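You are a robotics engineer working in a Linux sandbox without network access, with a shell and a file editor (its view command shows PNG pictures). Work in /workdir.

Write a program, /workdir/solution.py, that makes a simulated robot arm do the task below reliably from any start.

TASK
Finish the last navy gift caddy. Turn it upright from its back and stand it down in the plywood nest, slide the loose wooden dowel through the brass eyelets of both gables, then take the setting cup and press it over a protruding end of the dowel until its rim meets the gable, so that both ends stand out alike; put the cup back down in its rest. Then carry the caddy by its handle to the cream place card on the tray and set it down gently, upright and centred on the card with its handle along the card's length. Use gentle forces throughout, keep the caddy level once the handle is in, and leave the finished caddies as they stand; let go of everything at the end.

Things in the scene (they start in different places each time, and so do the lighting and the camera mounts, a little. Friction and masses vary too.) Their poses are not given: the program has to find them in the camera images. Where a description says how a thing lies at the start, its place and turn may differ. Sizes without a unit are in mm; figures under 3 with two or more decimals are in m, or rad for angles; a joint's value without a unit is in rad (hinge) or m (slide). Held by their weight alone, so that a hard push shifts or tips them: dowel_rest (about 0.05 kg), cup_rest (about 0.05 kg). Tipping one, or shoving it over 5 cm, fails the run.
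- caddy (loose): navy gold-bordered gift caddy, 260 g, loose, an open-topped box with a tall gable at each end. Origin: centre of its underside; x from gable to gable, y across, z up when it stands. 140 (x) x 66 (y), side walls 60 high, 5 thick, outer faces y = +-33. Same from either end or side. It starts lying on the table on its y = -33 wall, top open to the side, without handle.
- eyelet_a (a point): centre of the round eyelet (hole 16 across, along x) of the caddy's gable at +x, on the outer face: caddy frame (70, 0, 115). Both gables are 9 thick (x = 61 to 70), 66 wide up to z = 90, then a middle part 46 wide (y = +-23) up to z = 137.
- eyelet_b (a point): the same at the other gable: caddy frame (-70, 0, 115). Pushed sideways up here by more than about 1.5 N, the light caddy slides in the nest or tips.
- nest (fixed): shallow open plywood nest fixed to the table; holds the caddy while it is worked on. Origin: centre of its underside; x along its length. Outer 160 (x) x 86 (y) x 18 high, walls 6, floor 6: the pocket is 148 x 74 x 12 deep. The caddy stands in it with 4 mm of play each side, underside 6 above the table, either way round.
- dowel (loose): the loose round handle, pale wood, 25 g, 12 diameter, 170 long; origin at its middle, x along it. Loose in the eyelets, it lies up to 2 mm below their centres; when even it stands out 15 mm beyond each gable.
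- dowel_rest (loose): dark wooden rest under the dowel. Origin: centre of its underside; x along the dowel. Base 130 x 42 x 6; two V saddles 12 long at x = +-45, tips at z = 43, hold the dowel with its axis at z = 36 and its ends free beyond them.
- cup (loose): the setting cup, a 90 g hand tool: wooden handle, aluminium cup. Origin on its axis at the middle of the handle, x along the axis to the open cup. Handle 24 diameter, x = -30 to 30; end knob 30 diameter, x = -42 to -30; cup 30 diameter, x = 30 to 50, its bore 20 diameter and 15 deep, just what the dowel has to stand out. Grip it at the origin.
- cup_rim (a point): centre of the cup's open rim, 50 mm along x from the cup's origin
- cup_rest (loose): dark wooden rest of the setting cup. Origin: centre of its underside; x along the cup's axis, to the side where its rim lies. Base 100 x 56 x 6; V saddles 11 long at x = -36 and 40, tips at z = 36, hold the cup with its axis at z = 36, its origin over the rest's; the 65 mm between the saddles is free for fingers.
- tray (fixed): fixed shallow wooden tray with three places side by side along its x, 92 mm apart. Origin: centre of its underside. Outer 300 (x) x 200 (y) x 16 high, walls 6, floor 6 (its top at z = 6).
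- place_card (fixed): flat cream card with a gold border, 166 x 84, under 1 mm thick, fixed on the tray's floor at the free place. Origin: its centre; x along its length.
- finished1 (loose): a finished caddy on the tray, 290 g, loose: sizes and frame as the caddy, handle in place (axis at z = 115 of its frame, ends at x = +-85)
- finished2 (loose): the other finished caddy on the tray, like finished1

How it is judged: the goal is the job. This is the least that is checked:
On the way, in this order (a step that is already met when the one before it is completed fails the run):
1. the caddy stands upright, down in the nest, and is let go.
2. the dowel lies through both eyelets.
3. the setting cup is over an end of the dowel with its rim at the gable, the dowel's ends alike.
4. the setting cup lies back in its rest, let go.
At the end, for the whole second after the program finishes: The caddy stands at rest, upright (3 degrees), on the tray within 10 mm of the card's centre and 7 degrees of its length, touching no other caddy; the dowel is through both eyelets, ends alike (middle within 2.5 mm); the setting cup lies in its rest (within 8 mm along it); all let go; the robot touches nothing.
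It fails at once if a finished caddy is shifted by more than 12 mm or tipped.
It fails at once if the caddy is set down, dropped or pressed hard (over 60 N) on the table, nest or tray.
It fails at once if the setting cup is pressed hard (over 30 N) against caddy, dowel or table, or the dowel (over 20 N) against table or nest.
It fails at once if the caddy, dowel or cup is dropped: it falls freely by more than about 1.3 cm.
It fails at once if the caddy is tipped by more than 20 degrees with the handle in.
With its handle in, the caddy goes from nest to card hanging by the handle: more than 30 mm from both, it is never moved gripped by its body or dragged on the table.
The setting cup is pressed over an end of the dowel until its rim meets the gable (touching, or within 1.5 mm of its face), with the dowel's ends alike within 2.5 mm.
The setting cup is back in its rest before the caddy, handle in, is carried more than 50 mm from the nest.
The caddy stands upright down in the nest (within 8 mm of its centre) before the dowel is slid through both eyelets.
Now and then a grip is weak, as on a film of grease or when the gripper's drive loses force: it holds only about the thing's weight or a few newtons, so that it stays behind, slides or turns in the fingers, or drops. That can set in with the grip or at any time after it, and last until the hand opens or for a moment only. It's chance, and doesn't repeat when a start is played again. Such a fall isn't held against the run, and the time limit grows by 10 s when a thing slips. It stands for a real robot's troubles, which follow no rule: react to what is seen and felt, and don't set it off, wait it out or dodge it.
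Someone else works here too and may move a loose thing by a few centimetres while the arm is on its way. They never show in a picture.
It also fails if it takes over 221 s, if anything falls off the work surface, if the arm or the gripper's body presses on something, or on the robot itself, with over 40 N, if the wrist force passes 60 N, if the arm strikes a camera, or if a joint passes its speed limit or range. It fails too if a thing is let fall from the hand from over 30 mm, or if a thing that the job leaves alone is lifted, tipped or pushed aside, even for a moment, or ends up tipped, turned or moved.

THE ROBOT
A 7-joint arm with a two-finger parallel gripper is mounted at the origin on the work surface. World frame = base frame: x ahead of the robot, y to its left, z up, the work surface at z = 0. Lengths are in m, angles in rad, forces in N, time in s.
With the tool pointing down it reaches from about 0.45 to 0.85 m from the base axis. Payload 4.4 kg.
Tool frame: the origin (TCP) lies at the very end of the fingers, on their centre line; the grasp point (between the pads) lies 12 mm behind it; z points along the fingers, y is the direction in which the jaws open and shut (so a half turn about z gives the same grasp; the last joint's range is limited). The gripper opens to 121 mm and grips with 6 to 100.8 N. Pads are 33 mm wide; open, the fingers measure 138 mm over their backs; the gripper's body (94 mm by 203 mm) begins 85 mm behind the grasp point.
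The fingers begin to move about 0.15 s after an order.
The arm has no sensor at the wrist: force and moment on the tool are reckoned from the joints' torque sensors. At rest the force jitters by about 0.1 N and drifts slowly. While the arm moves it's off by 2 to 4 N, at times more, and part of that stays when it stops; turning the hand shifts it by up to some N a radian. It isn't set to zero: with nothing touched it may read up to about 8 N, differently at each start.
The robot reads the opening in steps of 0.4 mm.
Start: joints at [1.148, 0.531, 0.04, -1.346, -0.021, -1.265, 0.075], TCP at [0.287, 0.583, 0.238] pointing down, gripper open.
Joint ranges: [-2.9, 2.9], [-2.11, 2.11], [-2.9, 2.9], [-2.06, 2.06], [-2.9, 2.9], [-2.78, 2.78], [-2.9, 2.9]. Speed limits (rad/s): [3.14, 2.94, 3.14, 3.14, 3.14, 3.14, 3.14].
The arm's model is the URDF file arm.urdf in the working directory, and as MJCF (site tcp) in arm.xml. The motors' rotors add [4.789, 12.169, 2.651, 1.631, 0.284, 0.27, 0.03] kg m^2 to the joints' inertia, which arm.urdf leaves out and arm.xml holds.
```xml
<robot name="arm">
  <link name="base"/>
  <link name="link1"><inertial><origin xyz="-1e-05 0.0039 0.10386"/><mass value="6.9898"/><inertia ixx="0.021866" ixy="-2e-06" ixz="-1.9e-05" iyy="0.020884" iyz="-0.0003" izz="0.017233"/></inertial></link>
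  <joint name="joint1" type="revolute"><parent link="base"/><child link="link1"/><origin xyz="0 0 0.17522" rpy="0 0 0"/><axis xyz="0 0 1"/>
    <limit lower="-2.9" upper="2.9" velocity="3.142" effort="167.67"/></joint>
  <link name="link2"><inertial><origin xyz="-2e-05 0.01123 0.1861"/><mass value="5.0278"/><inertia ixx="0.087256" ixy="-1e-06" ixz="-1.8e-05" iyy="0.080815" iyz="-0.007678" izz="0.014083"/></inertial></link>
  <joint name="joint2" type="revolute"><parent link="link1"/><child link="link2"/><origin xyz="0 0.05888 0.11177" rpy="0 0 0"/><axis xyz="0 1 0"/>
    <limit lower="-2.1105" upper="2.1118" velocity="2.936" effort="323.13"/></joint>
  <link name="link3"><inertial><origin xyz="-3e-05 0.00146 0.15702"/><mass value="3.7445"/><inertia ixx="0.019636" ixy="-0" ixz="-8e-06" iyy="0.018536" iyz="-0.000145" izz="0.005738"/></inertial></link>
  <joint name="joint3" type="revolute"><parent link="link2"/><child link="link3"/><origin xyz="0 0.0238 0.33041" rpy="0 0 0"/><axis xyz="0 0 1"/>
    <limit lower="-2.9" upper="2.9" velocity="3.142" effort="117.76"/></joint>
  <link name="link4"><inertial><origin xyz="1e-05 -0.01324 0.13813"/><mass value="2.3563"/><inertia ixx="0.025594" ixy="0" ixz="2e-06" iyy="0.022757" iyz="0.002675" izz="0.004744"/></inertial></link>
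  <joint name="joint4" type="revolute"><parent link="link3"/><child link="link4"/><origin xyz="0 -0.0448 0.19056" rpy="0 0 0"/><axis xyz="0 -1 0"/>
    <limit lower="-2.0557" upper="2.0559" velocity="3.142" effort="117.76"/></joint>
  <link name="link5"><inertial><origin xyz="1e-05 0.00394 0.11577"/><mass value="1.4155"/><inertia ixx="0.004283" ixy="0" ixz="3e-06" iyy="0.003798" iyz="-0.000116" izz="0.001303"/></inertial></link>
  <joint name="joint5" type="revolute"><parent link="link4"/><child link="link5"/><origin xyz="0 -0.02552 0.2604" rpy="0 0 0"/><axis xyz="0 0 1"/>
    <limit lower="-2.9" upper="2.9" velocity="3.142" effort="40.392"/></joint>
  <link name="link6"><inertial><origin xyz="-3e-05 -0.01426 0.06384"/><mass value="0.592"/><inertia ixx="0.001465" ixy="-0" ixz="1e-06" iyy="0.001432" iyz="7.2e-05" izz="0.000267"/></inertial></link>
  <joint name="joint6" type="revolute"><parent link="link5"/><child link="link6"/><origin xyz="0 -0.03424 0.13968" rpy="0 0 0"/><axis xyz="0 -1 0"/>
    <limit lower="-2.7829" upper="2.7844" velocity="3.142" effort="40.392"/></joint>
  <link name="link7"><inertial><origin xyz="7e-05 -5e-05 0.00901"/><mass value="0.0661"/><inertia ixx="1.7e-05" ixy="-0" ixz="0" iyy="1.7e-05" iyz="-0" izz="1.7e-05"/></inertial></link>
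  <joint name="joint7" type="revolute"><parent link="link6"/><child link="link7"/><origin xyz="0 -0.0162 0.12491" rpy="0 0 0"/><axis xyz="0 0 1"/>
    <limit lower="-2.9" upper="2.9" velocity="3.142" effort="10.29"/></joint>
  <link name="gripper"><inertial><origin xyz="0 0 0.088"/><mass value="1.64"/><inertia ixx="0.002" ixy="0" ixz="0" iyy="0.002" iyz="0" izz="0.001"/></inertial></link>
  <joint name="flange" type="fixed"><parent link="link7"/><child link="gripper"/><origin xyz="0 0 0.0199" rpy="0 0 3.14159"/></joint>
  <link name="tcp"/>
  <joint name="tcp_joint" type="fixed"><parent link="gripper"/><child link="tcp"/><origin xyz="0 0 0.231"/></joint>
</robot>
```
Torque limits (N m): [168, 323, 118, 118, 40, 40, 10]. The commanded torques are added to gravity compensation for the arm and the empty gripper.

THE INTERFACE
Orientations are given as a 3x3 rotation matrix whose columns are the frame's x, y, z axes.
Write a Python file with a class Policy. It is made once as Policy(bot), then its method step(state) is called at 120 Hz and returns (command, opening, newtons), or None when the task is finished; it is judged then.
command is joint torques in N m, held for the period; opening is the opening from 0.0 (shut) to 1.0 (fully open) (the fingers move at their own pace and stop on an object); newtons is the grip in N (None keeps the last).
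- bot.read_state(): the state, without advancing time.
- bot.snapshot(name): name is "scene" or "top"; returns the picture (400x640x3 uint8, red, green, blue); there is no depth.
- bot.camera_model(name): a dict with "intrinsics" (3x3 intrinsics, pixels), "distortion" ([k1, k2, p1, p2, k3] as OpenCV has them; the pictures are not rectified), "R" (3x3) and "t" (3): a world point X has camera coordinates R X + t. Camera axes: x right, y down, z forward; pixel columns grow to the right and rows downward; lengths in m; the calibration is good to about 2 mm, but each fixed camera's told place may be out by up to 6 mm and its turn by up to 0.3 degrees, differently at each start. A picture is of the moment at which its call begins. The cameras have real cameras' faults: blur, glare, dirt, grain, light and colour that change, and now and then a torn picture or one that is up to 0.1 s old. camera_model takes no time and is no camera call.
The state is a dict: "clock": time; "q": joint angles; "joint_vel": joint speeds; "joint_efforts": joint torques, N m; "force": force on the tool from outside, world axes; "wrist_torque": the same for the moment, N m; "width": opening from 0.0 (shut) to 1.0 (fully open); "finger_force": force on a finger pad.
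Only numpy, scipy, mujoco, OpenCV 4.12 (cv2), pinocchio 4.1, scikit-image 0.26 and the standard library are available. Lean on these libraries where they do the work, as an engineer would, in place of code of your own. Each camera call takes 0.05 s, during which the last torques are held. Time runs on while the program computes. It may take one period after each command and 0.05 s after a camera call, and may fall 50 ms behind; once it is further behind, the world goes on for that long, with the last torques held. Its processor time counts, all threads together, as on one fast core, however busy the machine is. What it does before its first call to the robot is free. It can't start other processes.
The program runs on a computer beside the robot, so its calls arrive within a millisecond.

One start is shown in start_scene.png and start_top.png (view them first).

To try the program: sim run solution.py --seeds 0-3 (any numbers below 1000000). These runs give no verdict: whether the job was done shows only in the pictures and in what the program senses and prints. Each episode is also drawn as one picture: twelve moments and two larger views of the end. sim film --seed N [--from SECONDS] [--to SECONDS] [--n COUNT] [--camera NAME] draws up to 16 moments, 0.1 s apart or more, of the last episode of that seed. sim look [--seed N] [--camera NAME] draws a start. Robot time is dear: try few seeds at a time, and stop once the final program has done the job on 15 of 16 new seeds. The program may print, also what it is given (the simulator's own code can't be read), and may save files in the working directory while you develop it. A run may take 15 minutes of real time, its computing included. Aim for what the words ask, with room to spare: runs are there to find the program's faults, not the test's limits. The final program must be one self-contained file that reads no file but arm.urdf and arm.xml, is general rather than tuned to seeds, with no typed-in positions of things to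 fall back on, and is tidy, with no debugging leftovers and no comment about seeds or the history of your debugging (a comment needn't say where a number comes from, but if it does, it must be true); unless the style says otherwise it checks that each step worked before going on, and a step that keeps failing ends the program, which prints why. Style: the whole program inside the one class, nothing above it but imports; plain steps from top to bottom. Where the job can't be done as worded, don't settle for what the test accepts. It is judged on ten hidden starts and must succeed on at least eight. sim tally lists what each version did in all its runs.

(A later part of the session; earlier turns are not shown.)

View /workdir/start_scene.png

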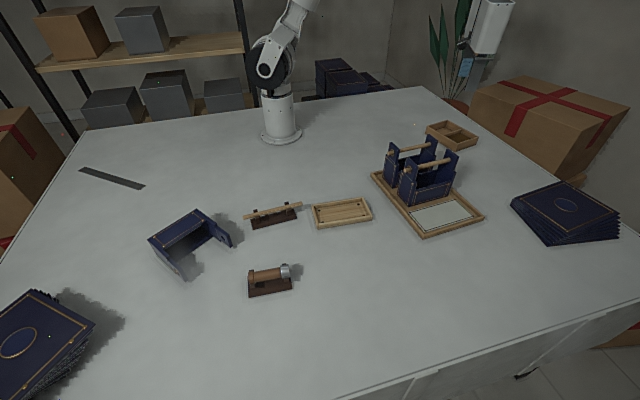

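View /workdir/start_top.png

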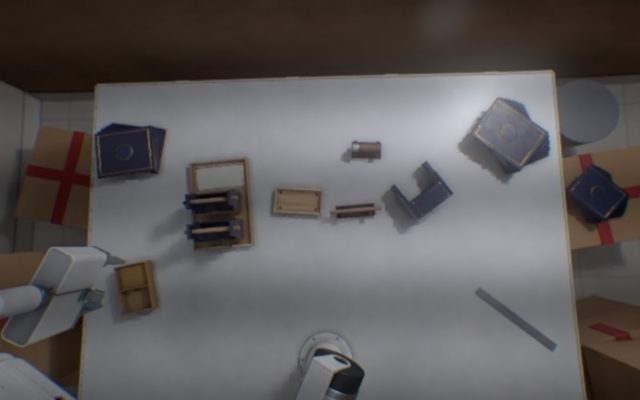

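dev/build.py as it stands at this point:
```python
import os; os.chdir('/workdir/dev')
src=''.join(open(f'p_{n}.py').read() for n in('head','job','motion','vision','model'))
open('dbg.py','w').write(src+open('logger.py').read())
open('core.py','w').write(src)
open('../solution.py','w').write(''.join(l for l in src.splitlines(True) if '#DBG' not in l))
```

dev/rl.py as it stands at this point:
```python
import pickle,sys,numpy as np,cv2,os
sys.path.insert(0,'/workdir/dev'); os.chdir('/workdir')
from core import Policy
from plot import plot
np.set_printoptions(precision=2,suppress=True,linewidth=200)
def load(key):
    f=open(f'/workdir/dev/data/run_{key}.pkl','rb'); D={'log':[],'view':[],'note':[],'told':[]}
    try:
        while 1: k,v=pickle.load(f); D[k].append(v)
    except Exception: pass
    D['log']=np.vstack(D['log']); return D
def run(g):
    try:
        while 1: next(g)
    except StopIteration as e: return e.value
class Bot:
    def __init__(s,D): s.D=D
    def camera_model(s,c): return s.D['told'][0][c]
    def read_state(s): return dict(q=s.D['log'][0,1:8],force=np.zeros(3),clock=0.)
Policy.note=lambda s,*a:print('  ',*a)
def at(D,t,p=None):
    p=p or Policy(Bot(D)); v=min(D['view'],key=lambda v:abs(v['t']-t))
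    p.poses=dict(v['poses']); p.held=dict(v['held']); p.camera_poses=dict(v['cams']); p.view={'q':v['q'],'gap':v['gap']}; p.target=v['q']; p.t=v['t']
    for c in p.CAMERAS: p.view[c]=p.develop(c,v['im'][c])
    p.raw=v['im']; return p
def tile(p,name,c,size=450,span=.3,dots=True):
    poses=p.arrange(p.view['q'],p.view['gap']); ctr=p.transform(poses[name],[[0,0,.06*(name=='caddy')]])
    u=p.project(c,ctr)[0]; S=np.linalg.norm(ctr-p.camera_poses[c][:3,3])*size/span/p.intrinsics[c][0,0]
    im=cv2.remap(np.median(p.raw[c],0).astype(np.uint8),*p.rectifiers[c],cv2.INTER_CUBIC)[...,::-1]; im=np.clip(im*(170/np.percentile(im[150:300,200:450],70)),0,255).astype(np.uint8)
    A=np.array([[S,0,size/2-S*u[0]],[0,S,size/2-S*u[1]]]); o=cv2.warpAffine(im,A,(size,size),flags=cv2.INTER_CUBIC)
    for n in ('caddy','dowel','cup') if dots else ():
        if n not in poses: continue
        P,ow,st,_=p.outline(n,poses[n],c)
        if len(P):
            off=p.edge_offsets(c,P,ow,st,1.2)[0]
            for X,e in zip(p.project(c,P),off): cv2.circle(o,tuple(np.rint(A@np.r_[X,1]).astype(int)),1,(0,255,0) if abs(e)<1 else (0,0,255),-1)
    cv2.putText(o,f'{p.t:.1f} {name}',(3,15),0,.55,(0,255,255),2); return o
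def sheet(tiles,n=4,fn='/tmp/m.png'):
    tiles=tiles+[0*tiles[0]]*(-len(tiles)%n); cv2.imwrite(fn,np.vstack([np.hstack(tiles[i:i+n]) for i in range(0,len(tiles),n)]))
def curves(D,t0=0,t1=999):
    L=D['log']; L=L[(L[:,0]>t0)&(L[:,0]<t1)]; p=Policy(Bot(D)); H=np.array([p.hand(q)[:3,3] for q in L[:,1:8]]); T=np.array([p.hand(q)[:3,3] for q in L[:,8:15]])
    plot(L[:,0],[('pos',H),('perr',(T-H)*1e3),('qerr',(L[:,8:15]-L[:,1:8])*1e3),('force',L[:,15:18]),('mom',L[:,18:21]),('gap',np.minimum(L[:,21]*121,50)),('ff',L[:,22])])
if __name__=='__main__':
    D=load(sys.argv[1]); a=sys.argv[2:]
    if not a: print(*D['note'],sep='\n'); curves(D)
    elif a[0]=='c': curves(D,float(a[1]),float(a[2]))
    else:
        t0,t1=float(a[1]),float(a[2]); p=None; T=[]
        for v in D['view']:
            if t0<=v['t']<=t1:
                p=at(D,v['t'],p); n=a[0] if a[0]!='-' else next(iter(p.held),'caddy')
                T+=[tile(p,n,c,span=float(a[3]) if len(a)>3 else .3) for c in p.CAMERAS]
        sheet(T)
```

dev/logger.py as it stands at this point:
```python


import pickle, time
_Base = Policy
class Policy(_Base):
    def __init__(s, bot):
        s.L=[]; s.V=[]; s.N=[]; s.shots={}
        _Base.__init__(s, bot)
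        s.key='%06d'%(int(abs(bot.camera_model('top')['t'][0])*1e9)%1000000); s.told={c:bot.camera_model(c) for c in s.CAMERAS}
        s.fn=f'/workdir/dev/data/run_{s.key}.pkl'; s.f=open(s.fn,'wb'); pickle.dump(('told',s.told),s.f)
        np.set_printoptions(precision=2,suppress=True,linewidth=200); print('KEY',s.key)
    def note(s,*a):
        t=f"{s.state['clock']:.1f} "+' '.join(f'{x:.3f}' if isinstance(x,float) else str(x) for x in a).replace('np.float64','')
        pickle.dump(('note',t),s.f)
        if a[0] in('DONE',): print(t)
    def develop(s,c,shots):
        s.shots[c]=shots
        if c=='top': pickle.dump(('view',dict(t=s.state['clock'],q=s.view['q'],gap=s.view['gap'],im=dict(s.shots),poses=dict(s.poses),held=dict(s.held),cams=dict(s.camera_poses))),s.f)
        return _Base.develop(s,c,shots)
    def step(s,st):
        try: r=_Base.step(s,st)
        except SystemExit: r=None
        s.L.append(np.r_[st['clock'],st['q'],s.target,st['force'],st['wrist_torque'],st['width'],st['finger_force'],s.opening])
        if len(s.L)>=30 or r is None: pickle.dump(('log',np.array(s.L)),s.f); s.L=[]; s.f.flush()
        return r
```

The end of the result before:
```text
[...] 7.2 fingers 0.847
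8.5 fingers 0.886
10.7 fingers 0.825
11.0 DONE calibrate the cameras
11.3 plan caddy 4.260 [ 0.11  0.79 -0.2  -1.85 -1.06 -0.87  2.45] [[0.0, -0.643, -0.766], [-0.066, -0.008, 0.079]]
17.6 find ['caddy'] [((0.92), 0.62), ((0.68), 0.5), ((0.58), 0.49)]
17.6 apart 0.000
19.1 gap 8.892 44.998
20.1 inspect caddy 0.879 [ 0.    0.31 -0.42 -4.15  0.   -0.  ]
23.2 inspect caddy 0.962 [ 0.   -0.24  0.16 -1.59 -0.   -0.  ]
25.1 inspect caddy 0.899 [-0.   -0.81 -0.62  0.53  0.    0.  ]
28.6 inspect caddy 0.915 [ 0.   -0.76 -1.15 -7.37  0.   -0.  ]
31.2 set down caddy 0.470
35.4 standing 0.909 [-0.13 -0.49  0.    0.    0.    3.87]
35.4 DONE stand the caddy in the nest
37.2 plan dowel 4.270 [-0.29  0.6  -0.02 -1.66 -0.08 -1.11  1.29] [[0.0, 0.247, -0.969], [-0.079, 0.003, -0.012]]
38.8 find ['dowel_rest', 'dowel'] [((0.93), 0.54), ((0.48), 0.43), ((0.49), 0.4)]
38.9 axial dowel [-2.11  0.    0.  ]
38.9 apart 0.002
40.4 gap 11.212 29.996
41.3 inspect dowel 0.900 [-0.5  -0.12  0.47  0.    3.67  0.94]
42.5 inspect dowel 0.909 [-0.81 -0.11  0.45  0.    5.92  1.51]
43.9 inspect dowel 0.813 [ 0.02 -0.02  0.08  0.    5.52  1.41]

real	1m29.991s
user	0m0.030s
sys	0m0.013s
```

```bash
cd /workdir/dev; sed -i 's/s.shots\[c\]=shots/s.shots[c]=cv2.imencode(".png",np.maximum(np.minimum(shots[0],shots[1]),np.minimum(np.maximum(shots[0],shots[1]),shots[2])),[cv2.IMWRITE_PNG_COMPRESSION,1])[1]/' logger.py
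python - <<'E'
s=open('rl.py').read()
s=s.replace("    for c in p.CAMERAS: p.view[c]=p.develop(c,v['im'][c])\n    p.raw=v['im']; return p","    p.raw={c:[cv2.imdecode(v['im'][c],1)]*3 for c in p.CAMERAS}\n    for c in p.CAMERAS: p.view[c]=p.develop(c,p.raw[c])\n    return p")
s=s.replace("print(*D['note'],sep='\\n')","print(*[n for n in D['note'] if float(n.split()[0])>float(os.environ.get('T',0))],sep='\\n')")
open('rl.py','w').write(s)
E
python build.py; cd ..;  time sim run dev/dbg.py --seeds 0-1; T=34 python dev/rl.py 524385;T=34 python dev/rl.py 199475
```

```text
seed 0: ran (87.01 s, 0.1 s of it while the program computed)
  peaks (forces smoothed over 0.04 s; joint_speed as a share of its limit): {'wrist_N': 6.31, 'joint_speed': 0.64}
  printed:
    KEY 524385
    5.0 DONE find the things
    11.2 DONE calibrate the cameras
    34.5 DONE stand the caddy in the nest
    53.0 DONE slide the dowel through the eyelets
    66.1 DONE set the dowel with the cup
    69.9 DONE put the cup back
    85.7 DONE carry the caddy to the card
    85.7 s: the caddy is finished and stands on the card.
seed 1: ran (86.18 s)
  peaks (forces smoothed over 0.04 s; joint_speed as a share of its limit): {'wrist_N': 6.67, 'joint_speed': 0.64}
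  printed:
    KEY 199475
    4.7 DONE find the things
    10.9 DONE calibrate the cameras
    35.4 DONE stand the caddy in the nest
    53.2 DONE slide the dowel through the eyelets
    66.1 DONE set the dowel with the cup
    70.0 DONE put the cup back
    84.9 DONE carry the caddy to the card
    84.9 s: the caddy is finished and stands on the card.
seed 0 drawn, picture: /workdir/pics/film_24_0.png
seed 1 drawn, picture: /workdir/pics/film_24_1.png
2 run
34.5 standing 0.920 [-0.64 -0.5   0.    0.    0.   -1.11]
34.5 DONE stand the caddy in the nest
36.5 plan dowel 4.880 [-0.26  0.54 -0.02 -1.78 -0.01 -1.07 -1.65] [[0.0, 0.247, -0.969], [-0.08, 0.003, -0.012]]
38.7 find ['dowel_rest', 'dowel'] [((0.73), 0.61), ((0.41), 0.53), ((0.53), 0.51)]
38.8 axial dowel [5.42 0.   0.  ]
38.8 apart 0.005
40.3 gap 11.212 29.985
41.2 inspect dowel 0.814 [ 0.2  -0.18  0.69 -0.   24.4   6.23]
42.2 inspect dowel 0.786 [-0.56 -0.13  0.51 -0.   11.71  2.99]
43.7 inspect dowel 0.857 [-0.99 -0.18  0.72 -0.   14.1   3.6 ]
45.6 threading 0.908 [-0.52 -0.52  0.    0.    0.   -1.44]
49.5 threading 0.891 [ -0.31  -1.2    0.     0.     0.   -16.52]
53.0 handle 0.807 0.617 [-0.6  -0.7   0.    0.    0.   -2.89] 9.000 [  8.72  -0.   113.  ]
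53.0 DONE slide the dowel through the eyelets
53.3 plan cup 2.580 [ 0.28  0.71 -0.54 -1.64  0.58 -0.64 -1.98] [[0.0, -0.296, -0.955], [0.0, -0.004, -0.011]]
55.1 find ['cup_rest', 'cup'] [((0.93), 0.53), ((0.7), 0.49), ((0.18), 0.4)]
55.1 axial cup [-0.68  0.    0.  ]
55.1 apart 0.001
56.6 gap 23.584 29.999
57.6 inspect cup 0.714 [ 1.31  0.05  0.16  0.    3.8  -1.18]
58.6 inspect cup 0.690 [ 0.77  0.1   0.34  0.    4.77 -1.48]
59.8 inspect cup 0.675 [ 0.49  0.16  0.53  0.   14.08 -4.35]
66.1 handle 0.883 0.708 [-2.65  0.36  0.    0.    0.    1.49] -0.000 [  0.  -0. 113.]
66.1 DONE set the dowel with the cup
67.1 inspect cup 0.694 [ 1.11 -0.14 -0.44  0.   10.66 -3.3 ]
69.8 find ['cup_rest', 'cup'] [((0.93), 0.52), ((0.69), 0.48), ((0.2), 0.4)]
69.9 axial cup [-0.63  0.    0.  ]
69.9 DONE put the cup back
70.1 plan caddy 2.410 [ 0.52  0.82 -0.58 -1.22  0.4  -1.48 -1.71] [[0.0, -0.247, -0.969], [0.0, -0.004, 0.096]]
72.4 handle 0.838 0.714 [-0.07 -0.07  0.    0.    0.    0.89] 0.000 [ -0.29   0.   113.  ]
73.8 gap 11.212 40.000
74.7 inspect caddy 0.591 [ 0.94  0.15  0.58  0.   -2.51  0.64]
77.9 inspect caddy 0.793 [-0.24 -0.07 -0.25  0.   -1.88  0.48]
81.0 inspect caddy 0.861 [-0.62 -0.05 -0.2  -0.    1.11 -0.28]
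85.7 handle 0.866 0.589 [-0.78 -0.32  0.    0.    0.   -3.63] -0.294 [ -0.29   0.   113.  ]
85.7 DONE carry the caddy to the card
35.4 standing 0.910 [-0.21 -0.55  0.    0.    0.    3.98]
35.4 DONE stand the caddy in the nest
37.2 plan dowel 4.270 [-0.29  0.6  -0.02 -1.66 -0.08 -1.11  1.29] [[-0.0, -0.247, -0.969], [0.08, -0.003, -0.012]]
38.8 find ['dowel_rest', 'dowel'] [((0.89), 0.54), ((0.48), 0.43), ((0.49), 0.4)]
38.9 axial dowel [-2.17 -0.    0.  ]
38.9 apart 0.002
40.4 gap 11.212 29.994
41.3 inspect dowel 0.884 [-0.31 -0.15  0.58 -0.    6.85  1.75]
42.5 inspect dowel 0.909 [-0.7  -0.15  0.59  0.    8.11  2.07]
43.9 inspect dowel 0.821 [-0.02 -0.05  0.19 -0.    6.92  1.77]
45.9 threading 0.911 [-0.26 -0.57  0.    0.    0.    4.7 ]
49.7 threading 0.892 [  0.83  -0.6    0.     0.     0.   -20.9 ]
53.2 handle 0.917 0.883 [-0.27 -1.01  0.    0.    0.    1.28] 9.000 [  7.48   0.   113.  ]
53.2 DONE slide the dowel through the eyelets
53.5 plan cup 2.310 [ 0.21  0.68 -0.54 -1.67  0.59 -0.62  1.11] [[0.0, -0.296, -0.955], [-0.0, -0.004, -0.011]]
55.2 find ['cup_rest', 'cup'] [((0.9), 0.47), ((0.5), 0.41), ((0.45), 0.35)]
55.2 axial cup [-0.23  0.    0.  ]
55.2 apart 0.000
56.7 gap 23.584 29.994
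57.6 inspect cup 0.774 [ 0.18 -0.   -0.01  0.   -2.28  0.7 ]
58.8 inspect cup 0.700 [-0.5   0.05  0.16 -0.    4.09 -1.27]
59.9 inspect cup 0.650 [-1.03  0.02  0.06 -0.   11.11 -3.44]
66.1 handle 0.894 0.781 [-1.77  0.36  0.    0.    0.    1.  ] 0.000 [ -0.9  -0.  113. ]
66.1 DONE set the dowel with the cup
67.2 inspect cup 0.708 [ 0.53 -0.12 -0.4  -0.   -7.43  2.3 ]
70.0 find ['cup_rest', 'cup'] [((0.9), 0.56), ((0.51), 0.47), ((0.64), 0.42)]
70.0 axial cup [-0.12  0.    0.  ]
70.0 DONE put the cup back
70.0 plan caddy 1.010 [ 0.23  0.52 -0.   -1.53  0.   -1.09  1.83] [[-0.0, -0.0, -1.0], [0.0, -0.0, 0.095]]
73.0 handle 0.922 0.861 [  0.06  -0.53   0.     0.     0.   -16.83] -0.901 [ -1.24  -0.   113.  ]
74.4 gap 11.212 39.980
75.4 inspect caddy 0.695 [ 0.06 -0.   -0.43  0.   -2.31  0.  ]
76.9 inspect caddy 0.694 [  2.03   0.     0.28  -0.   -12.69   0.  ]
80.0 inspect caddy 0.655 [ 1.7   0.    0.88  0.   -3.95  0.  ]
84.9 handle 0.895 0.824 [ 0.35 -0.95  0.    0.    0.   -3.71] -1.237 [ -1.67   0.   113.  ]
84.9 DONE carry the caddy to the card

real	2m22.470s
user	0m0.027s
sys	0m0.005s
```

View /workdir/pics/film_24_1.png

```bash
cd /workdir; python dev/rl.py 199475 dowel 41 67 .3;  python dev/rl.py 199475 c 43 86
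```

View /tmp/m.png

View /tmp/p.png

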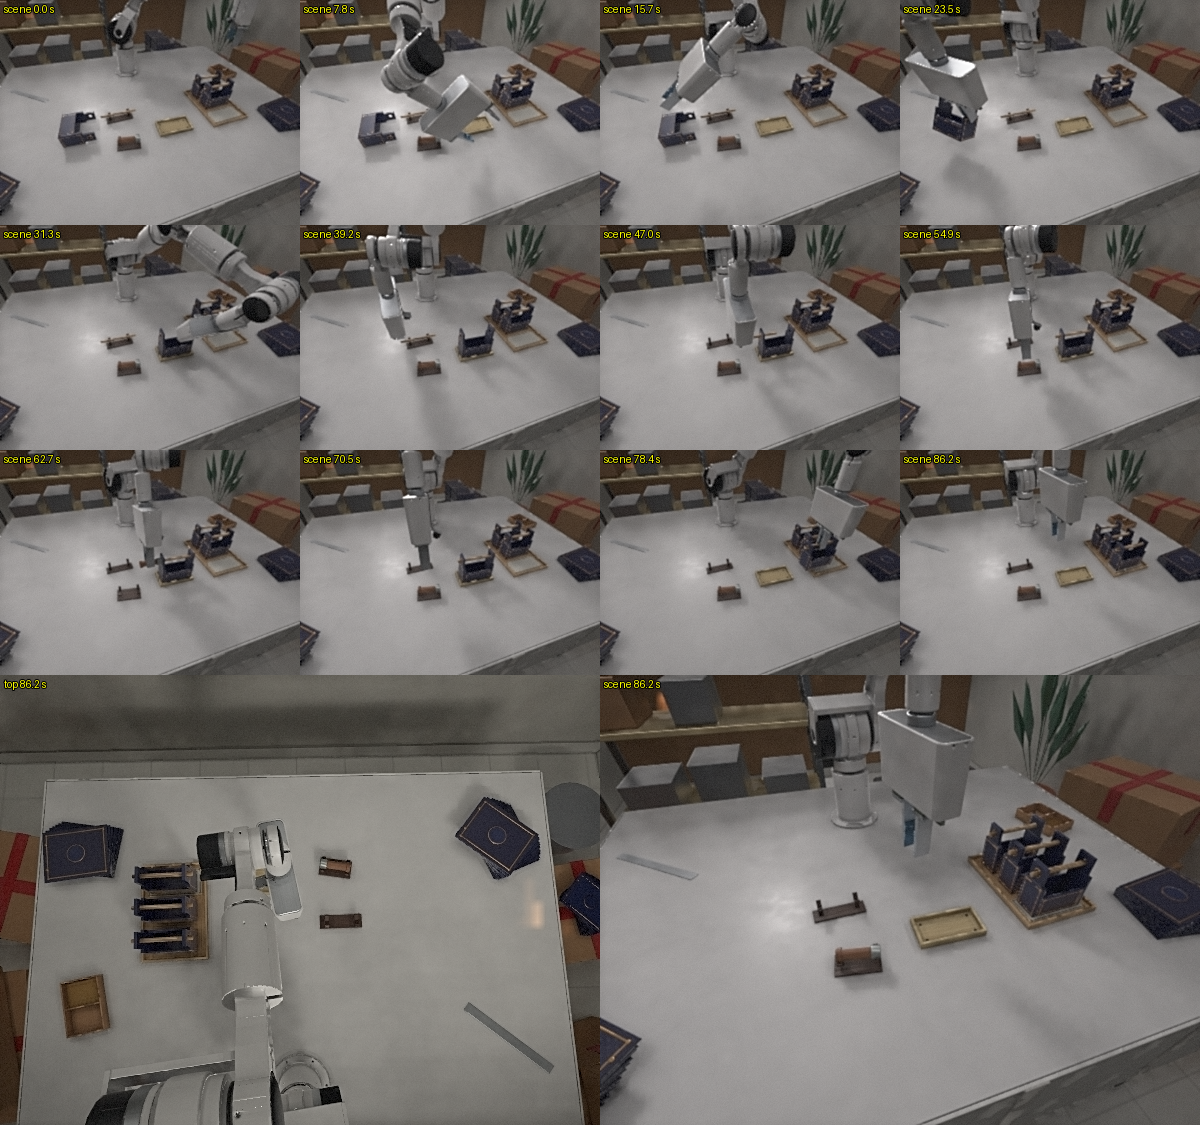

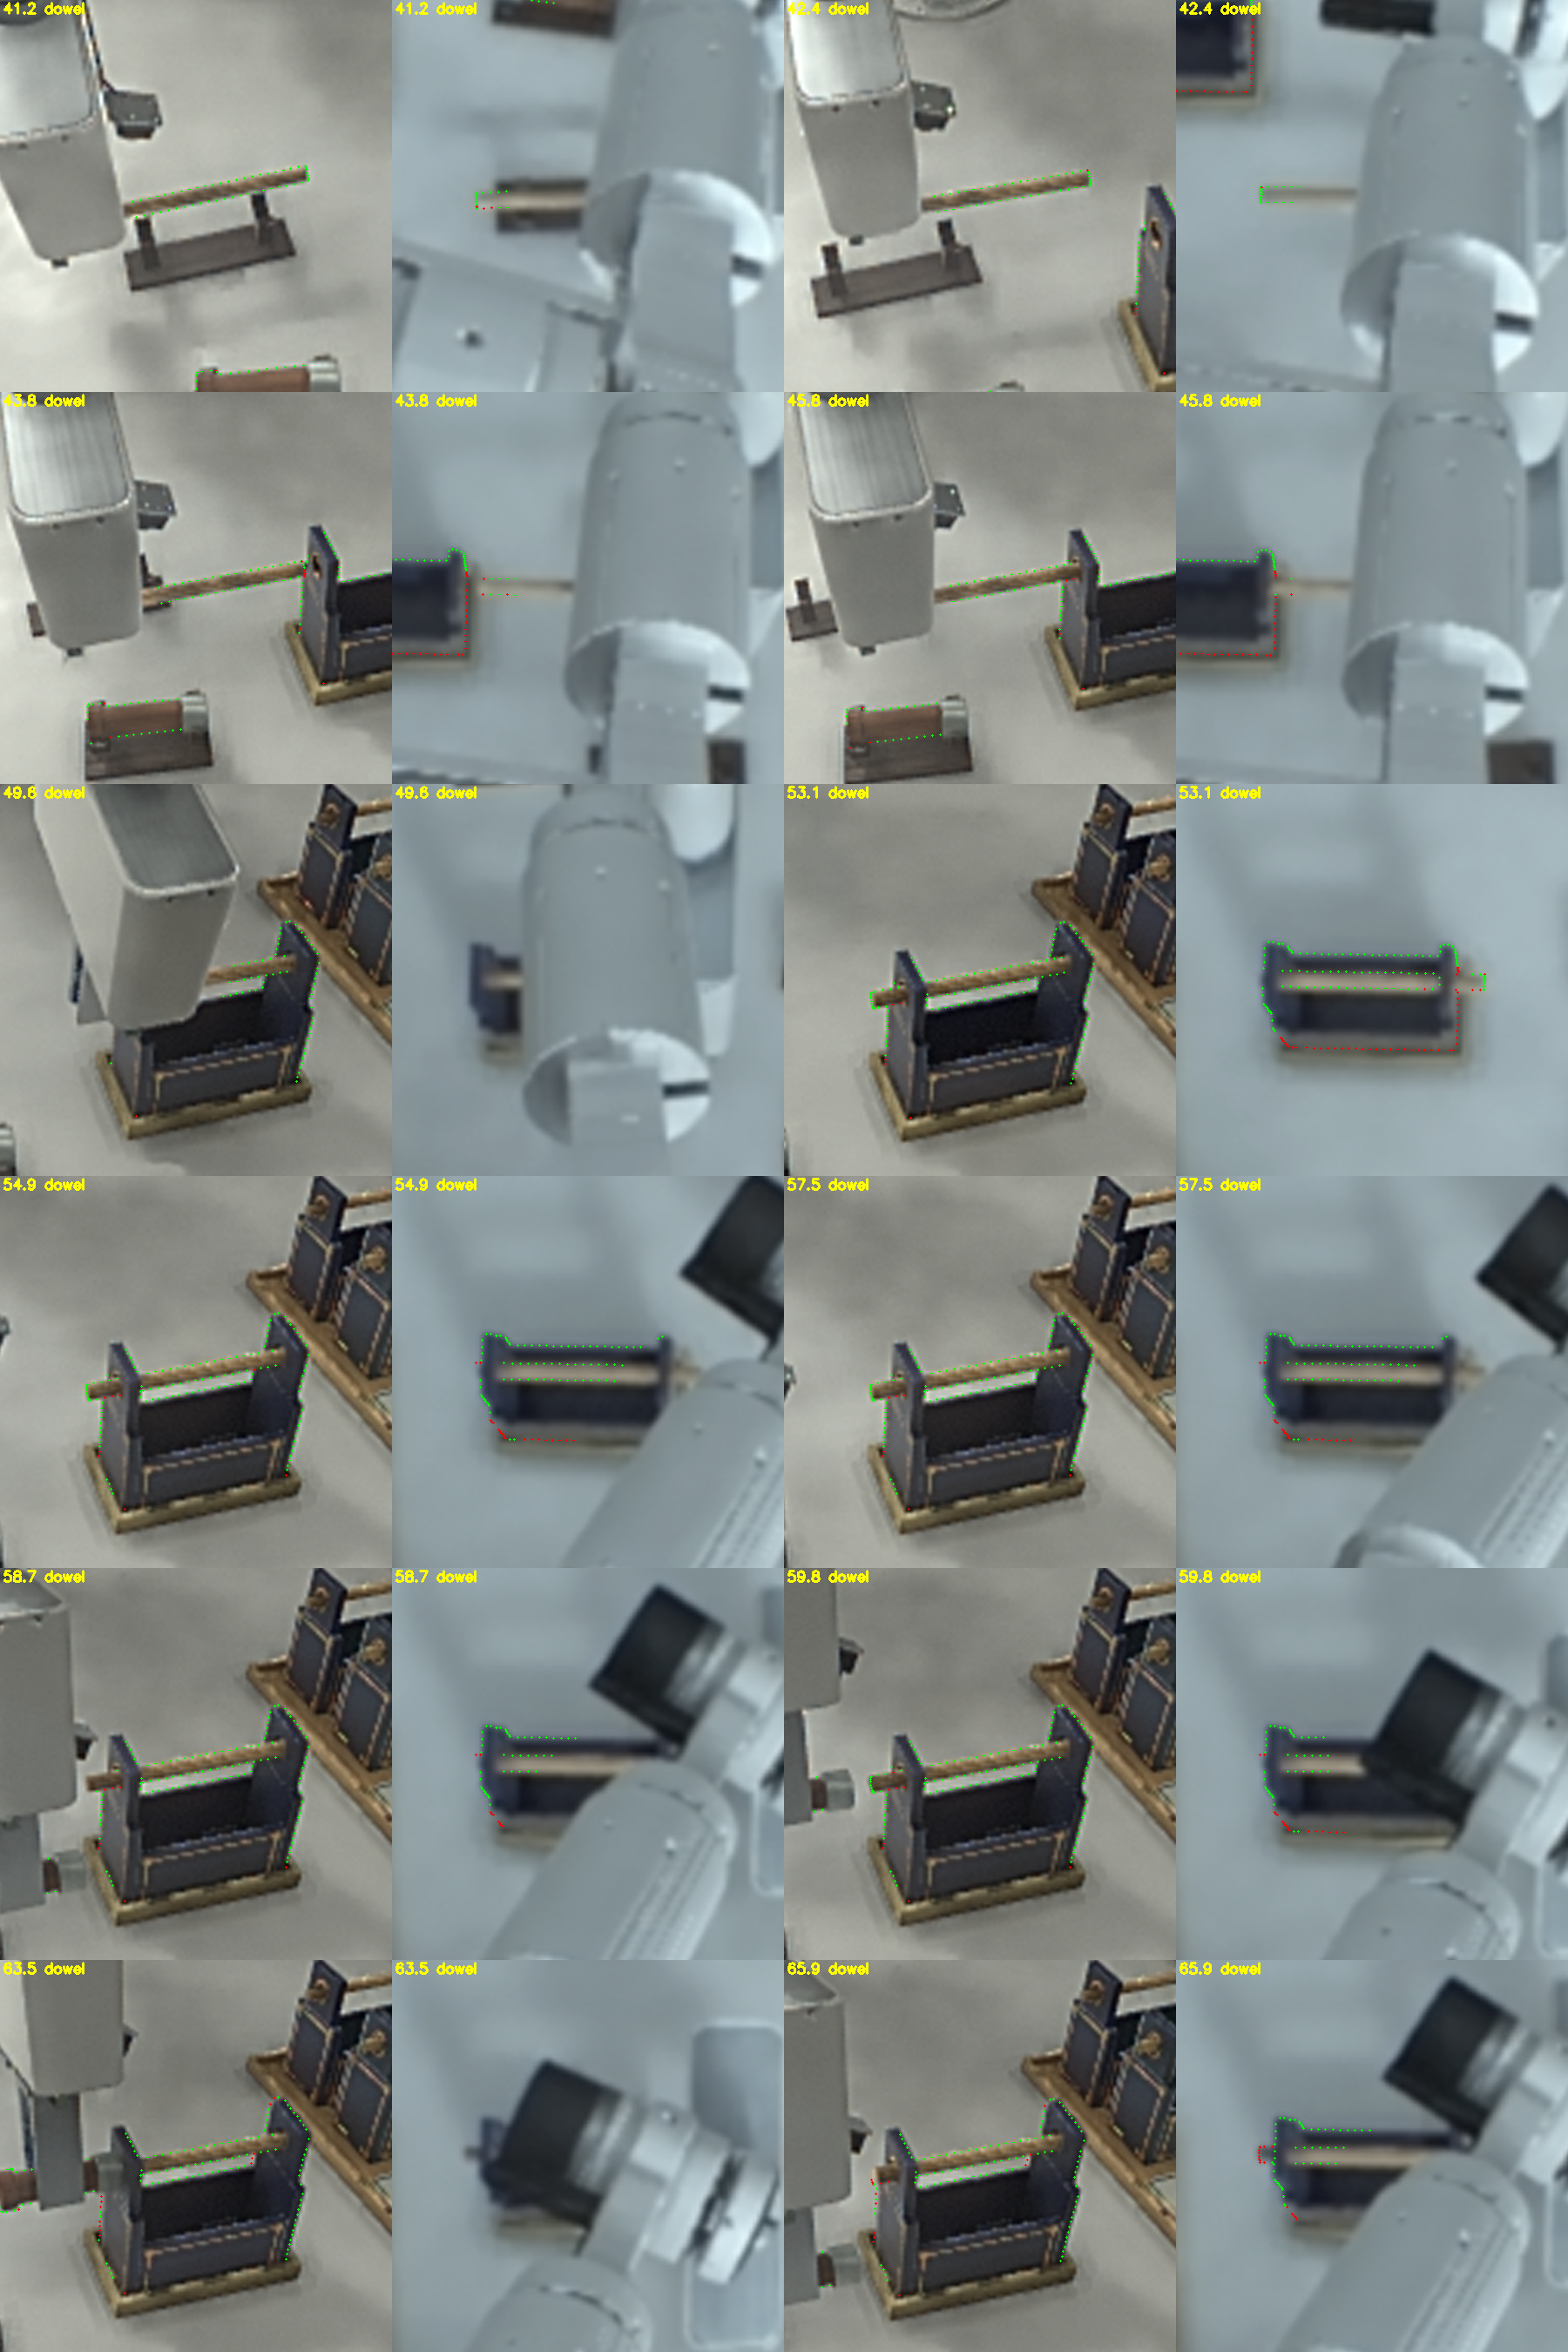

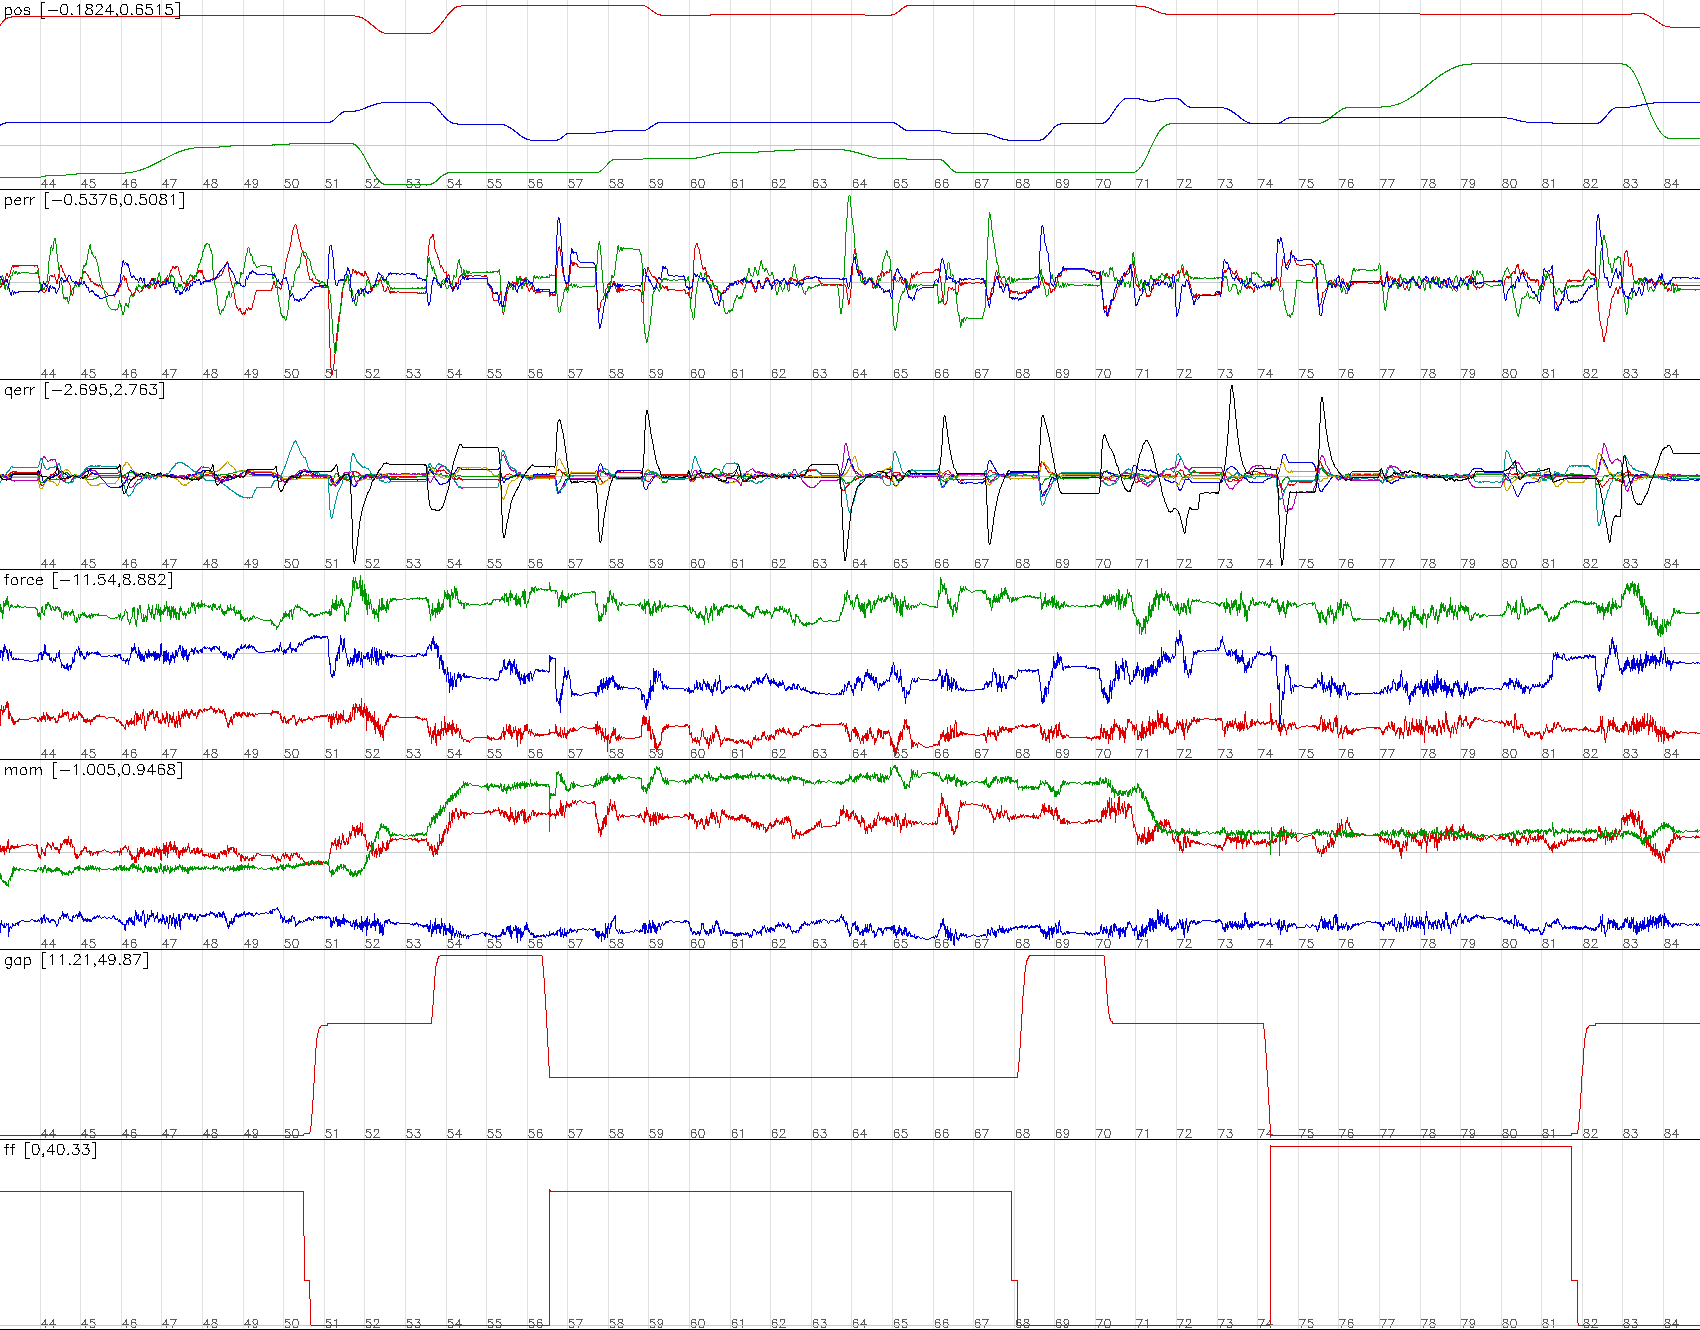

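```bash
cd /workdir; sed -i "s/if a\[0\] in('DONE',): print(t)/pass/" dev/logger.py; python dev/build.py; time sim run dev/dbg.py --seeds 2-9 | grep -v drawn
```

```text
seed 2: ran (69.31 s, 0.05 s of it while the program computed)
  peaks (forces smoothed over 0.04 s; joint_speed as a share of its limit): {'wrist_N': 6.03, 'joint_speed': 0.64}; upsets: ['caddy was moved 19 mm at 14.9 s']
  printed:
    KEY 538986
    67.0 s: trying to set the dowel with the cup: the cup has moved in the fingers
seed 3: ran (31.31 s, 0.06 s of it while the program computed)
  peaks (forces smoothed over 0.04 s; joint_speed as a share of its limit): {'wrist_N': 2.34, 'joint_speed': 0.64}; upsets: ['caddy was moved 25 mm at 14.6 s']
  printed:
    KEY 161582
    28.5 s: trying to stand the caddy in the nest: there is no clear way to move the caddy
    29.0 s: trying to stand the caddy in the nest: there is no clear way to move the caddy
    29.5 s: trying to stand the caddy in the nest: there is no clear way to move the caddy
    30.0 s: trying to stand the caddy in the nest: there is no clear way to move the caddy
    Stopped: could not stand the caddy in the nest.
seed 4: ran (15.97 s)
  peaks (forces smoothed over 0.04 s; joint_speed as a share of its limit): {'wrist_N': 2.36, 'joint_speed': 0.64}
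  printed:
    KEY 967969
    11.8 s: trying to stand the caddy in the nest: there is no clear way to move the caddy
    12.8 s: trying to stand the caddy in the nest: there is no clear way to move the caddy
    13.7 s: trying to stand the caddy in the nest: there is no clear way to move the caddy
    14.7 s: trying to stand the caddy in the nest: there is no clear way to move the caddy
    Stopped: could not stand the caddy in the nest.
seed 5: ran (59.44 s, 0.05 s of it while the program computed)
  peaks (forces smoothed over 0.04 s; joint_speed as a share of its limit): {'wrist_N': 5.53, 'joint_speed': 0.64}
  printed:
    KEY 902201
    57.1 s: trying to set the dowel with the cup: the cup has moved in the fingers
seed 6: ran (20.85 s, 0.05 s of it while the program computed)
  peaks (forces smoothed over 0.04 s; joint_speed as a share of its limit): {'wrist_N': 3.06, 'joint_speed': 0.64}
  printed:
    KEY 361964
    18.5 s: trying to stand the caddy in the nest: the caddy has moved in the fingers
seed 7: ran (27.32 s, 0.05 s of it while the program computed)
  peaks (forces smoothed over 0.04 s; joint_speed as a share of its limit): {'wrist_N': 4.03, 'joint_speed': 0.64}
  printed:
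    KEY 601204
    25.0 s: trying to stand the caddy in the nest: the caddy has moved in the fingers
seed 8: ran (62.14 s)
  peaks (forces smoothed over 0.04 s; joint_speed as a share of its limit): {'wrist_N': 5.52, 'joint_speed': 0.64}; upsets: ['caddy was moved 16 mm at 14.9 s']
  printed:
    KEY 502723
    59.8 s: trying to set the dowel with the cup: the cup has moved in the fingers
seed 9: ran (54.54 s, 0.11 s of it while the program computed)
  peaks (forces smoothed over 0.04 s; joint_speed as a share of its limit): {'wrist_N': 5.66, 'joint_speed': 0.64}; upsets: ['caddy was moved 22 mm at 14.8 s']
  printed:
    KEY 649311
    52.2 s: trying to slide the dowel through the eyelets: the dowel missed an eyelet
8 run

real	2m39.306s
user	0m0.027s
sys	0m0.012s
```

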